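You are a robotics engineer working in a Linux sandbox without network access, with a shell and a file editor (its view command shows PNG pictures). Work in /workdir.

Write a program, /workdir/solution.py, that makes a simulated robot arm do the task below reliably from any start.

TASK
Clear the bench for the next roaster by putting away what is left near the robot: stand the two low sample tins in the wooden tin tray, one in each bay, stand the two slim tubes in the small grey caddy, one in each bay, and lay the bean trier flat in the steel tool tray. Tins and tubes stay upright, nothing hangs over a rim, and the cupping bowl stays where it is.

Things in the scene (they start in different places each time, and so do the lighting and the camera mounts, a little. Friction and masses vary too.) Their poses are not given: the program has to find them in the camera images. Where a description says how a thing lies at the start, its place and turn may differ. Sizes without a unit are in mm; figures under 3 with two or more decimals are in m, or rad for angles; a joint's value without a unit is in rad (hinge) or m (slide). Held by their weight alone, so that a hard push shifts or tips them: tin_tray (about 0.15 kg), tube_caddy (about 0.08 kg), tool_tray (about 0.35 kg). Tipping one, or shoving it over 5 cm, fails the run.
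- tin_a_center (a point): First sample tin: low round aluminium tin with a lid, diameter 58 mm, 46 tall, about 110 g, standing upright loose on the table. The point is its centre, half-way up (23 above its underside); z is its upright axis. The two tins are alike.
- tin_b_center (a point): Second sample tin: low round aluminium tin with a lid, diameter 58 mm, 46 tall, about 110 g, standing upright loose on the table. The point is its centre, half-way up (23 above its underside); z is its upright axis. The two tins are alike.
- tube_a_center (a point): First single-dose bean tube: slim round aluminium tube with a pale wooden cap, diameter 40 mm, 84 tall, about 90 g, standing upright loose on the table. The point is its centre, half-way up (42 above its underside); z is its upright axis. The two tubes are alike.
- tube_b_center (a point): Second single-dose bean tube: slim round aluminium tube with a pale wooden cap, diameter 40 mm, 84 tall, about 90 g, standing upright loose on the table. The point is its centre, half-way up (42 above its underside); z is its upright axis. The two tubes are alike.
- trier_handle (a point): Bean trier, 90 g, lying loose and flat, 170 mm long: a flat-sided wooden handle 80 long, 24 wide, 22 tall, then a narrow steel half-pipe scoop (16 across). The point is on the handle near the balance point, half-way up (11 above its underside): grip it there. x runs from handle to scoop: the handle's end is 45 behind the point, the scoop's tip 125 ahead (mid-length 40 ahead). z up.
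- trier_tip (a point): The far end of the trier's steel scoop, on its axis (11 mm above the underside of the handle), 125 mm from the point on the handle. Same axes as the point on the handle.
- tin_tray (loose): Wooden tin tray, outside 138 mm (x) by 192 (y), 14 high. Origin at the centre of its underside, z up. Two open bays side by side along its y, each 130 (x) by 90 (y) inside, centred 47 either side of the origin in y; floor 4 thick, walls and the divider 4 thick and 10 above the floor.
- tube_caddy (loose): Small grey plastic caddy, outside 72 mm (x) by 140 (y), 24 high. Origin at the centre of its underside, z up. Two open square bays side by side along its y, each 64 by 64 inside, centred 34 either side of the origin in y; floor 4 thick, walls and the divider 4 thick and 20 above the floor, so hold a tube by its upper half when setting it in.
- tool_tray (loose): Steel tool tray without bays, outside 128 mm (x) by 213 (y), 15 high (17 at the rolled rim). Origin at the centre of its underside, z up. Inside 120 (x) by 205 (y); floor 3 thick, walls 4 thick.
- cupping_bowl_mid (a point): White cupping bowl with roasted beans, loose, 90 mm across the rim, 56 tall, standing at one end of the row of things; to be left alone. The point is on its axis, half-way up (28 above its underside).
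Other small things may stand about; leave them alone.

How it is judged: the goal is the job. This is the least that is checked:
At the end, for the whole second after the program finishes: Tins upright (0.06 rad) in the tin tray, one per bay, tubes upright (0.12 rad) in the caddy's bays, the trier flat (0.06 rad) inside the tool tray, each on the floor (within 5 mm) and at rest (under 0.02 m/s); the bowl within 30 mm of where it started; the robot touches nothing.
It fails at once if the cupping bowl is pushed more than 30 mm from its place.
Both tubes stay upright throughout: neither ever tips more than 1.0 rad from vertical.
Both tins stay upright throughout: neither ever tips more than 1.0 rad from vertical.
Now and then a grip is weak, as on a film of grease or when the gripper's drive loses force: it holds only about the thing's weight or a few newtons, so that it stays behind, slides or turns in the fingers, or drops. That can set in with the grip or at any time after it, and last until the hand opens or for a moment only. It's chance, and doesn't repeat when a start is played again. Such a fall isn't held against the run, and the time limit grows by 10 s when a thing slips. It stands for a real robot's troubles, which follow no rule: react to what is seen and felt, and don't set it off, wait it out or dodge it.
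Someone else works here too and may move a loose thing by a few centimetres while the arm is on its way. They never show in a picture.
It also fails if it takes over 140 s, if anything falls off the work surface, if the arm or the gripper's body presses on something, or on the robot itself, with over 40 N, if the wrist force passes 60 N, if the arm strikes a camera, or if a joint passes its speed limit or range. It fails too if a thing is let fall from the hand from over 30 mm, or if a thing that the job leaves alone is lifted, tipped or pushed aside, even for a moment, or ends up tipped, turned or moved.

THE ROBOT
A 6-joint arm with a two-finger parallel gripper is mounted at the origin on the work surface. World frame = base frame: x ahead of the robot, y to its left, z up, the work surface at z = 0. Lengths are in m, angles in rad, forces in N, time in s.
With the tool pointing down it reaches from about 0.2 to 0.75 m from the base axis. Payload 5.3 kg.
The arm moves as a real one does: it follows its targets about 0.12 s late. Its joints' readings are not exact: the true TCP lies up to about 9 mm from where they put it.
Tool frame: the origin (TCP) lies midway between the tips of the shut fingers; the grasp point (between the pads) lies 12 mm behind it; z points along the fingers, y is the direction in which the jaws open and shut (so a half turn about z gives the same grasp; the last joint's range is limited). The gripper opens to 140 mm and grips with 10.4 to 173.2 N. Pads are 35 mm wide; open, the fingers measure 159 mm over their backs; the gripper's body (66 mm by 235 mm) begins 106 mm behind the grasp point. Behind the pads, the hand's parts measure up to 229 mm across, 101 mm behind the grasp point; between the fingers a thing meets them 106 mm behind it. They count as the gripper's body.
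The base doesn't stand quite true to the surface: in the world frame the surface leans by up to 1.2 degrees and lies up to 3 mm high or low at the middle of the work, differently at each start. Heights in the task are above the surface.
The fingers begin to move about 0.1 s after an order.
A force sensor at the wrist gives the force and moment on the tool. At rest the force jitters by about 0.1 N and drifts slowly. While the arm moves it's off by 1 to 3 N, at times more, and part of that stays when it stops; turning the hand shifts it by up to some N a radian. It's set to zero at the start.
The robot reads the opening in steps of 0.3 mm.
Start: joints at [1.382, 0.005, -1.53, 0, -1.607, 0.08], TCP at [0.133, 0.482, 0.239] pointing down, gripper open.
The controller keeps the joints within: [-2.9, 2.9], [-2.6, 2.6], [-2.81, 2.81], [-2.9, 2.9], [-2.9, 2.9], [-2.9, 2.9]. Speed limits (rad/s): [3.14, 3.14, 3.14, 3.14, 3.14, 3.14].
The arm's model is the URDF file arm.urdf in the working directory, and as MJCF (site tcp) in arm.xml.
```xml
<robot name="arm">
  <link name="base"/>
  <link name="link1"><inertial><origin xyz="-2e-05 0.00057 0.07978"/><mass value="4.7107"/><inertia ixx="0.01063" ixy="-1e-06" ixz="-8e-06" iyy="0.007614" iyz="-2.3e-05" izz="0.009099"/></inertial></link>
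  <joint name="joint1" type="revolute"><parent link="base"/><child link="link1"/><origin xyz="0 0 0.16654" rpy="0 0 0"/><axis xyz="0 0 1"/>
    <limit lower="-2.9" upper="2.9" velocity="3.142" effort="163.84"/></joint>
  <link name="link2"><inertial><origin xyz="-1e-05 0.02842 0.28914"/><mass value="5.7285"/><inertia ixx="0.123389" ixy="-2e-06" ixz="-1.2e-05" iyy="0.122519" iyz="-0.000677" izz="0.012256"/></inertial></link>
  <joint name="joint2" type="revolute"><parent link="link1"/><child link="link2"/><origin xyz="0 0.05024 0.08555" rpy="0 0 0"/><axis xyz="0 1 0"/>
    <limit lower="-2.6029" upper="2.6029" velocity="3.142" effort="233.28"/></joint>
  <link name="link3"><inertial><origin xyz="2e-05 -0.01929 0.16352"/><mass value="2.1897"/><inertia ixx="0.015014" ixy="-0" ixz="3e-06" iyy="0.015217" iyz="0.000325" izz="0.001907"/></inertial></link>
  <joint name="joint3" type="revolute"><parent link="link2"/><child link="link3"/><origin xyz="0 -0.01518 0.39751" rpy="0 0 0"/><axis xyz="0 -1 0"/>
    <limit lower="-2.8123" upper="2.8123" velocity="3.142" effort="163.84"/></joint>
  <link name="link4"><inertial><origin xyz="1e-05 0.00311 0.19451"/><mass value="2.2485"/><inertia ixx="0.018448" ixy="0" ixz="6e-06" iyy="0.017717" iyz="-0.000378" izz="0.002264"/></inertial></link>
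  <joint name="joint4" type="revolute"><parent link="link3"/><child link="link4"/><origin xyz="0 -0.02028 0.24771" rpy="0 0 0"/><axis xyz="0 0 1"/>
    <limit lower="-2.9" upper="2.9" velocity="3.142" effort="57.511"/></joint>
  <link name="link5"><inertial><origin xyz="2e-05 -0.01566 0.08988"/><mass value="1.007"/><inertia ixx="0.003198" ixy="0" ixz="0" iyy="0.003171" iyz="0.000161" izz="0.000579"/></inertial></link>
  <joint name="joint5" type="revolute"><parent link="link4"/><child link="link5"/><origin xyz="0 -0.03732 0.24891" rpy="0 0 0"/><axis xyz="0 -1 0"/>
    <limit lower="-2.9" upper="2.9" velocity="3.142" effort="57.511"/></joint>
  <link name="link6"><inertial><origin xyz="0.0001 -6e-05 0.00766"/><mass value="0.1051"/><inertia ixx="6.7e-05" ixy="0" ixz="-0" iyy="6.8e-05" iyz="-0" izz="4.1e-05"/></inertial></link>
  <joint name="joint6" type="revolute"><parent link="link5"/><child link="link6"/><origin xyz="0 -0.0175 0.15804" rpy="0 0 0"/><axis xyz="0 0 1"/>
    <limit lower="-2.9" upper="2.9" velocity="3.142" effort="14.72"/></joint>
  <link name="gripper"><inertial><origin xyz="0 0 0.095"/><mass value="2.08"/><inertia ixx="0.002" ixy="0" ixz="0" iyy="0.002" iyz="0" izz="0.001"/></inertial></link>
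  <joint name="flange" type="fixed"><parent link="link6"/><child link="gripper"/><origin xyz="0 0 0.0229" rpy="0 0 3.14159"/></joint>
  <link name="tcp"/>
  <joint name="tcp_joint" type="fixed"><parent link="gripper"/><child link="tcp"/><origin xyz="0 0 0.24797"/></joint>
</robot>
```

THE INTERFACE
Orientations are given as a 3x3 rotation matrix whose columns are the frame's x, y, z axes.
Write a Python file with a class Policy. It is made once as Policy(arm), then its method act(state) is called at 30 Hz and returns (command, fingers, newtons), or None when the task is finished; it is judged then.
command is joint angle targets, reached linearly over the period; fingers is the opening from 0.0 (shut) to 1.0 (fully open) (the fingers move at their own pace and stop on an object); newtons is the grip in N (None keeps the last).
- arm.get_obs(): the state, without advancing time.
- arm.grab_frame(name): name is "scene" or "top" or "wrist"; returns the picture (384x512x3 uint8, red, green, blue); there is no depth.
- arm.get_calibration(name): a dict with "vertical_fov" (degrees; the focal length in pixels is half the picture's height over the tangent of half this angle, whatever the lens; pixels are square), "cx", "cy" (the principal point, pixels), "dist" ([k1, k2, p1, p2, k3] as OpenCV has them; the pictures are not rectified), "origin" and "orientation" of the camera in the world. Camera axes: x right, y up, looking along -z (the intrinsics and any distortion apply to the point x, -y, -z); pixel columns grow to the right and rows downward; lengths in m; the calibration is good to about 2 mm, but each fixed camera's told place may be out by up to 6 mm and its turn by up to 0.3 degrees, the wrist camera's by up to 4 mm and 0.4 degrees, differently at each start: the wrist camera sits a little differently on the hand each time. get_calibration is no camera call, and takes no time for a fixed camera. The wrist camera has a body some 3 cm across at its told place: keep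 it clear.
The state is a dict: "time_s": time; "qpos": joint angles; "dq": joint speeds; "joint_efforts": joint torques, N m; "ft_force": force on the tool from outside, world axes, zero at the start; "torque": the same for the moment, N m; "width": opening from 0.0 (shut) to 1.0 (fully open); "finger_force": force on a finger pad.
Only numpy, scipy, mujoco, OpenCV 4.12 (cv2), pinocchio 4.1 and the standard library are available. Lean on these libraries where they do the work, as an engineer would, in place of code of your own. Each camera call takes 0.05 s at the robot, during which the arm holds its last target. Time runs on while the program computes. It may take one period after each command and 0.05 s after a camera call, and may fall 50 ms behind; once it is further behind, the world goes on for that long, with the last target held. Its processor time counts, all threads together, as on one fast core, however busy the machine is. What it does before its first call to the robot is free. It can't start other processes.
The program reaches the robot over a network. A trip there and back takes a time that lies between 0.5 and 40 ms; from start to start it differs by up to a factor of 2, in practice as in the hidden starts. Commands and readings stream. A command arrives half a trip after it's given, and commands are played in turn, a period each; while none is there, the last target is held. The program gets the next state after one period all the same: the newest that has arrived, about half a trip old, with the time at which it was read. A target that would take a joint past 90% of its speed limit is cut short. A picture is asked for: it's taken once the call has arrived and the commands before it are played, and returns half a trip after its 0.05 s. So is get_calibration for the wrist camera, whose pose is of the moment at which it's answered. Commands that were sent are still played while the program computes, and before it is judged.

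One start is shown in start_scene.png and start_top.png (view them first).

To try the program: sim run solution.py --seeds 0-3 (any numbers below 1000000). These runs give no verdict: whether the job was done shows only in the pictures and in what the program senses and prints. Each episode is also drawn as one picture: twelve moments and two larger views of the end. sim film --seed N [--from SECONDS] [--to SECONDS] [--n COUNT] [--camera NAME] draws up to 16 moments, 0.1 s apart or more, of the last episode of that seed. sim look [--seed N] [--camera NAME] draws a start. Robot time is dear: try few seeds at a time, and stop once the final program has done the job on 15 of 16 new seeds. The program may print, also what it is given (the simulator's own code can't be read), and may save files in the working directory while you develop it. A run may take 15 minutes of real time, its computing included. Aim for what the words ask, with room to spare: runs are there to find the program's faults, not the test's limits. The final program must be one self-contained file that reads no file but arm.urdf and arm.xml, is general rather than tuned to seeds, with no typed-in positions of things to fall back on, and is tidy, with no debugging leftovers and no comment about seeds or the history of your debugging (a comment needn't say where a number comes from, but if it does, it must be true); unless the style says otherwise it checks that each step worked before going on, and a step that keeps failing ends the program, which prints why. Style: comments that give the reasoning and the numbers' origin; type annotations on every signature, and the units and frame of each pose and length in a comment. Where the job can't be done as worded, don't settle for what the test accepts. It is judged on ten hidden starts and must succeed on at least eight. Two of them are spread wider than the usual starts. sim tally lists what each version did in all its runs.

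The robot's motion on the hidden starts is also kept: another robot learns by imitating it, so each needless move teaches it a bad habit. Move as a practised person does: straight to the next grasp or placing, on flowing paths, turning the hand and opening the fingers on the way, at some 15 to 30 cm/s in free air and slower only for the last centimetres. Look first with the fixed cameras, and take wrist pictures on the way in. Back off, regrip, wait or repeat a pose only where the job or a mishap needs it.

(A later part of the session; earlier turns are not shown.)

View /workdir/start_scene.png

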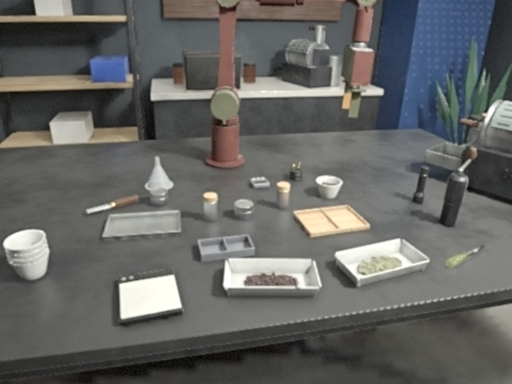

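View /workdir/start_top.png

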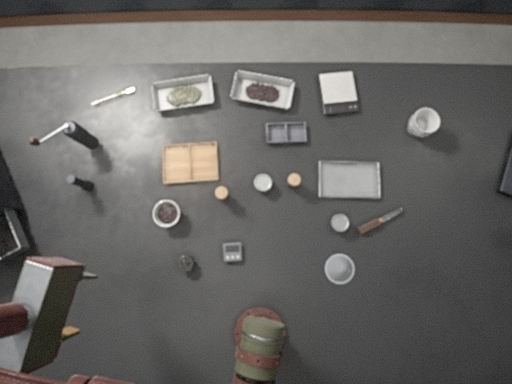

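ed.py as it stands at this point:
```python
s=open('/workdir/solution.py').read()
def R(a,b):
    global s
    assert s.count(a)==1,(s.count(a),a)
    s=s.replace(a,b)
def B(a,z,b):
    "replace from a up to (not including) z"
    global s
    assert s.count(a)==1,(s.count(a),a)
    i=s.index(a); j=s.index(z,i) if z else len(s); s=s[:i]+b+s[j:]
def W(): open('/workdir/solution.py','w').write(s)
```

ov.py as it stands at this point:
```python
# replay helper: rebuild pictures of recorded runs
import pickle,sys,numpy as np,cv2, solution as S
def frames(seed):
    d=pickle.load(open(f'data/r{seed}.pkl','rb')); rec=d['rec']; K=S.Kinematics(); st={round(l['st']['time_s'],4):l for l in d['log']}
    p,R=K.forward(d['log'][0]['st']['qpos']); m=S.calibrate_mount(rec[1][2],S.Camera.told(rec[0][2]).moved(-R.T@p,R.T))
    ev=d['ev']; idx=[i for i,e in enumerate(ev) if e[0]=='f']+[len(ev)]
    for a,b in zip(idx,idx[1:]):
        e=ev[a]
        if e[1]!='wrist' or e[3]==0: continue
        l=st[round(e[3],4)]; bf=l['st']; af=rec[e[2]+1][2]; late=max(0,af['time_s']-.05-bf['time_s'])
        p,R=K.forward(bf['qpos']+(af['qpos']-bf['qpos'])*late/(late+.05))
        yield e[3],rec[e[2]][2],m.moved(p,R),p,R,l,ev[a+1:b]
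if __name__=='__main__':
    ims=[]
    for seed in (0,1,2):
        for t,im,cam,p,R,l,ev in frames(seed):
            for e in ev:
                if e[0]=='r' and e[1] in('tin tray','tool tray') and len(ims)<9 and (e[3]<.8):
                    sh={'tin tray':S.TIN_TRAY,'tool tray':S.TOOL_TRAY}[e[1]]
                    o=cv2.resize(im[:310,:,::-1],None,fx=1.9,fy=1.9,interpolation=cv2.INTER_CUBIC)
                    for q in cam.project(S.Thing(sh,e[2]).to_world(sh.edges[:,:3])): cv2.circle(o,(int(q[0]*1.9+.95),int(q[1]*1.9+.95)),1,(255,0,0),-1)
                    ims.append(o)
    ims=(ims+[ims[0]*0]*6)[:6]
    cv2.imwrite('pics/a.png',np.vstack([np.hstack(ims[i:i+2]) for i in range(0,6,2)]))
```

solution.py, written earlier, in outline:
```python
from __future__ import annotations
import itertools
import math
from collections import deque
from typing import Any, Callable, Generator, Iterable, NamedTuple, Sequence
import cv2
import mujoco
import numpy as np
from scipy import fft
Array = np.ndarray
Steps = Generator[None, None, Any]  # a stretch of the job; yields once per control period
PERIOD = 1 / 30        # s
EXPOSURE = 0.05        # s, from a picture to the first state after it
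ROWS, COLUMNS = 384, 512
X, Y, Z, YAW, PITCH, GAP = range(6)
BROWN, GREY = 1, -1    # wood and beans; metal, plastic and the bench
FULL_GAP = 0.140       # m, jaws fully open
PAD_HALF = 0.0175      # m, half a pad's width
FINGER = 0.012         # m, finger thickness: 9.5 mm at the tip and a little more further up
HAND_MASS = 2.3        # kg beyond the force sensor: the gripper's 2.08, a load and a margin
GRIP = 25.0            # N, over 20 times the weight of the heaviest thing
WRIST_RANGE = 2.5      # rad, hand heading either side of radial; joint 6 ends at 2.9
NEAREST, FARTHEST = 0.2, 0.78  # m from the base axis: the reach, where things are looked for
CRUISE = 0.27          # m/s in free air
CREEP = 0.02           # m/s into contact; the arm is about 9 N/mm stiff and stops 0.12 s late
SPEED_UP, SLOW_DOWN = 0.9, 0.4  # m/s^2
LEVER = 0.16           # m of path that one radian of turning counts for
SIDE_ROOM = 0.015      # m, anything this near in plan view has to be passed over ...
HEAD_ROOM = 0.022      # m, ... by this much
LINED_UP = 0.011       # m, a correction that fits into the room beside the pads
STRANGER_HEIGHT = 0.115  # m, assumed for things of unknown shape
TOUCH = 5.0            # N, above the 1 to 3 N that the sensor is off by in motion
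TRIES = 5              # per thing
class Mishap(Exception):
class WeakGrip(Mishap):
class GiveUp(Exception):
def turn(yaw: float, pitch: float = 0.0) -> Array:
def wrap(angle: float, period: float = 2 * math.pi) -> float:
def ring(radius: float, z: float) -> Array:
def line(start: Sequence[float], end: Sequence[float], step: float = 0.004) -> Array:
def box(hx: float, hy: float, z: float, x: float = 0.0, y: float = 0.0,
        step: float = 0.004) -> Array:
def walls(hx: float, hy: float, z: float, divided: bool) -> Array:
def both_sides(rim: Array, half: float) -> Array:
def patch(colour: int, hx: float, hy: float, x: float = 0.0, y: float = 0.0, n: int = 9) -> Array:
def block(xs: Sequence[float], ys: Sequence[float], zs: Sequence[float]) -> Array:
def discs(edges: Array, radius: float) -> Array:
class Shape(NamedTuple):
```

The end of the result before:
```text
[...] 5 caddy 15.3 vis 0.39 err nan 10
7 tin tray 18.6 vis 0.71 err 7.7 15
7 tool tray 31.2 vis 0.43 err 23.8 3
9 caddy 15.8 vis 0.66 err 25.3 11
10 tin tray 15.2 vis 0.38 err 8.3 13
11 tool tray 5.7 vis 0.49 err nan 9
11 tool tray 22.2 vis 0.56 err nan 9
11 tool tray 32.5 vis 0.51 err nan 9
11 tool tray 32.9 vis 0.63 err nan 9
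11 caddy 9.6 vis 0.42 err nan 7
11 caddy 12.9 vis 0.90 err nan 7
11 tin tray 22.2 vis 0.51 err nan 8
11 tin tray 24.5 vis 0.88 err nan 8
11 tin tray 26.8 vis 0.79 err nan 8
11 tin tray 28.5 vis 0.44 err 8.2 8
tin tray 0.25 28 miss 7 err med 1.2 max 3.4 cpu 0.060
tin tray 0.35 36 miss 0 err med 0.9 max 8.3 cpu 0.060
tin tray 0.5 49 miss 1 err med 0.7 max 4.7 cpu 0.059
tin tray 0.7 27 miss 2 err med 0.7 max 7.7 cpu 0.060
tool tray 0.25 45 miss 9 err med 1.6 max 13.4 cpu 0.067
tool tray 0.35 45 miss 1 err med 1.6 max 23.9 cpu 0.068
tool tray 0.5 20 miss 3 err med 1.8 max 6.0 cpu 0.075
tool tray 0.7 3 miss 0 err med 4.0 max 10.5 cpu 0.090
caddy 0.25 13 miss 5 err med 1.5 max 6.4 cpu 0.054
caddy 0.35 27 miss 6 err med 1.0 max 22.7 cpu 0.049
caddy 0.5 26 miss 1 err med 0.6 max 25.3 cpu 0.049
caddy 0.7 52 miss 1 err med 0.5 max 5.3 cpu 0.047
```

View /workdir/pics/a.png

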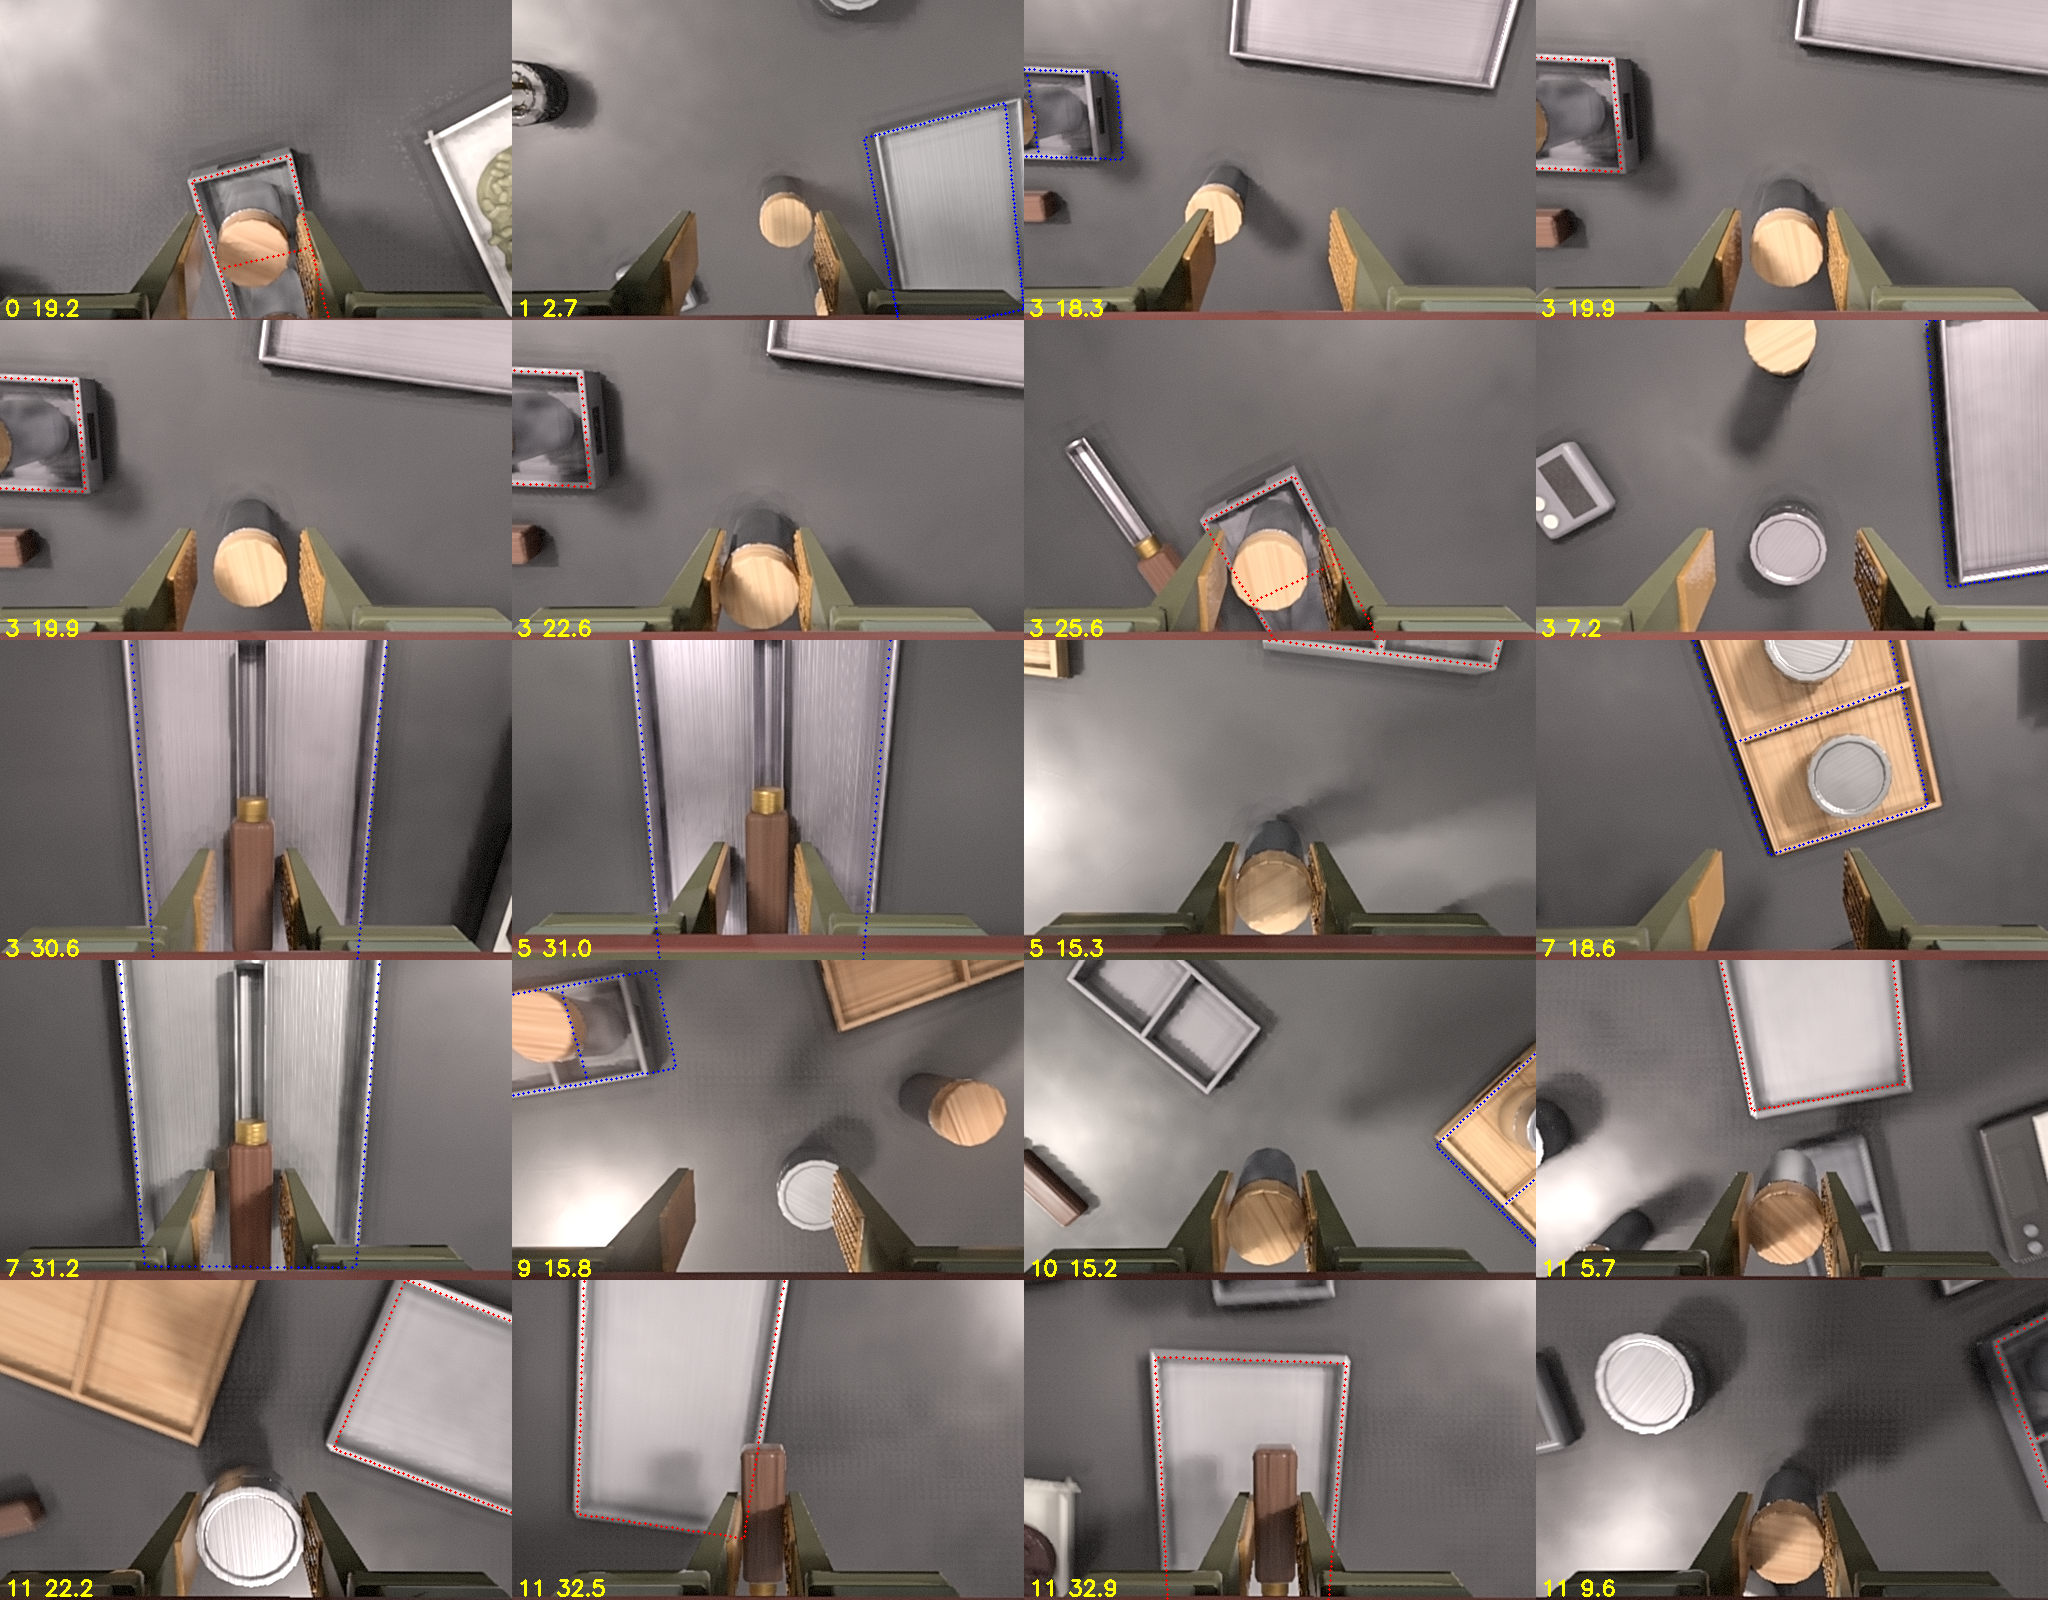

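```bash
cd /workdir; python - <<'E'
from ed import *
R("    pose, support = max(fits, key=lambda fit: fit[1])\n    enough","    # Where the picture can't tell, as along a tray whose ends are hidden, the guess decides.\n    pose, support = max(fits, key=lambda fit: fit[1] - 6 * math.dist(fit[0][:2], guess[:2]))\n    enough")
R("starts = [pose, guess] if math.dist(pose[:2], guess[:2]) < 0.02 else [pose]\n    z_sigma = 0.004 if shape.sizeable else 1e-6\n    fits = [refine(picture, shape, start, z_sigma) for start in starts]","z_sigma = 0.004 if shape.sizeable else 1e-6\n    fits = [refine(picture, shape, start, z_sigma) for start in (pose, guess)]")
R("""        scores = np.where(allowed, fft.irfft2(product.sum(0), clear.shape), -1)
""","""        scores = fft.irfft2(product.sum(0), clear.shape) - handicap
""")
R("    best, pose = -1.0, guess\n","    handicap = np.where(allowed, 0.03 * np.hypot(gx - guess[X], gy - guess[Y]) / max(spread), 9)\n    best, pose = -1.0, guess\n")
R("found = merit[peak] > 3 ","found = merit[peak] > 1.5 ")
R("(found & (abs(offsets - jacobian @ step) < 1))","(found & (abs(offsets - jacobian @ step) < 1.3))")
R("for reach in (4, 2.5, 2)]","for reach in (5, 3, 2.5)]")
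W()
E
cat > t7.py <<'E'
import solution as S,numpy as np
from ov import frames
for t,im,cam,p,R,l,ev in frames(11):
    print(t,[(e[1],e[0],round(e[3],2)) for e in ev if e[1] in('caddy','tin tray','tool tray')])
E
python t7.py | grep "'"; OMP_NUM_THREADS=1 python t6.py
```

```text
5.3 [('caddy', 's', 0.64), ('caddy', 'r', np.float64(0.33))]
5.6833 [('caddy', 's', 0.83), ('caddy', 'r', np.float64(0.49))]
10.0417 [('caddy', 's', np.float64(0.9)), ('caddy', 'r', np.float64(0.48))]
10.425 [('caddy', 's', np.float64(1.05)), ('caddy', 'r', np.float64(0.7))]
22.175 [('tin tray', 's', np.float64(1.3)), ('tin tray', 'r', np.float64(0.5))]
22.725 [('tin tray', 's', np.float64(1.19)), ('tin tray', 'r', np.float64(0.79))]
26.7833 [('tin tray', 's', np.float64(1.15)), ('tin tray', 'r', np.float64(0.49))]
27.2333 [('tin tray', 's', np.float64(1.14)), ('tin tray', 'r', np.float64(0.67))]
32.4917 [('tool tray', 's', np.float64(1.4)), ('tool tray', 'r', np.float64(0.46))]
32.9083 [('tool tray', 's', np.float64(1.25)), ('tool tray', 'r', np.float64(0.46))]
3 caddy 18.3 vis 0.39 err 7.0 17
3 caddy 22.6 vis 0.36 err 6.2 17
3 caddy 25.6 vis 0.39 err 9.4 17
5 tool tray 29.7 vis 0.52 err 8.6 12
5 tool tray 31.0 vis 0.42 err 9.9 12
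5 caddy 15.3 vis 0.39 err nan 10
6 tin tray 12.2 vis 0.61 err 9.9 14
7 tin tray 18.6 vis 0.71 err 7.6 15
7 tool tray 31.2 vis 0.43 err 7.5 3
10 tin tray 15.2 vis 0.38 err 7.0 13
10 tin tray 18.0 vis 0.50 err 8.2 13
10 tool tray 29.5 vis 0.45 err 6.3 3
11 tool tray 5.3 vis 0.60 err nan 12
11 tool tray 5.7 vis 0.49 err 9.3 12
11 caddy 9.6 vis 0.42 err nan 9
11 caddy 12.9 vis 0.90 err 7.7 9
11 tin tray 26.8 vis 0.79 err nan 10
11 tin tray 29.7 vis 0.36 err 7.4 10
tin tray 0.25 28 miss 7 err med 2.2 max 7.3 cpu 0.053
tin tray 0.35 36 miss 0 err med 0.9 max 7.4 cpu 0.055
tin tray 0.5 48 miss 0 err med 0.8 max 9.9 cpu 0.059
tin tray 0.7 28 miss 1 err med 0.7 max 7.6 cpu 0.059
tool tray 0.25 45 miss 5 err med 1.3 max 12.9 cpu 0.062
tool tray 0.35 45 miss 0 err med 1.7 max 9.9 cpu 0.063
tool tray 0.5 20 miss 1 err med 1.7 max 8.6 cpu 0.074
tool tray 0.7 3 miss 0 err med 3.0 max 3.8 cpu 0.089
caddy 0.25 13 miss 1 err med 2.5 max 7.6 cpu 0.052
caddy 0.35 27 miss 2 err med 1.1 max 9.4 cpu 0.052
caddy 0.5 26 miss 0 err med 0.6 max 4.0 cpu 0.046
caddy 0.7 52 miss 0 err med 0.6 max 7.7 cpu 0.046
```

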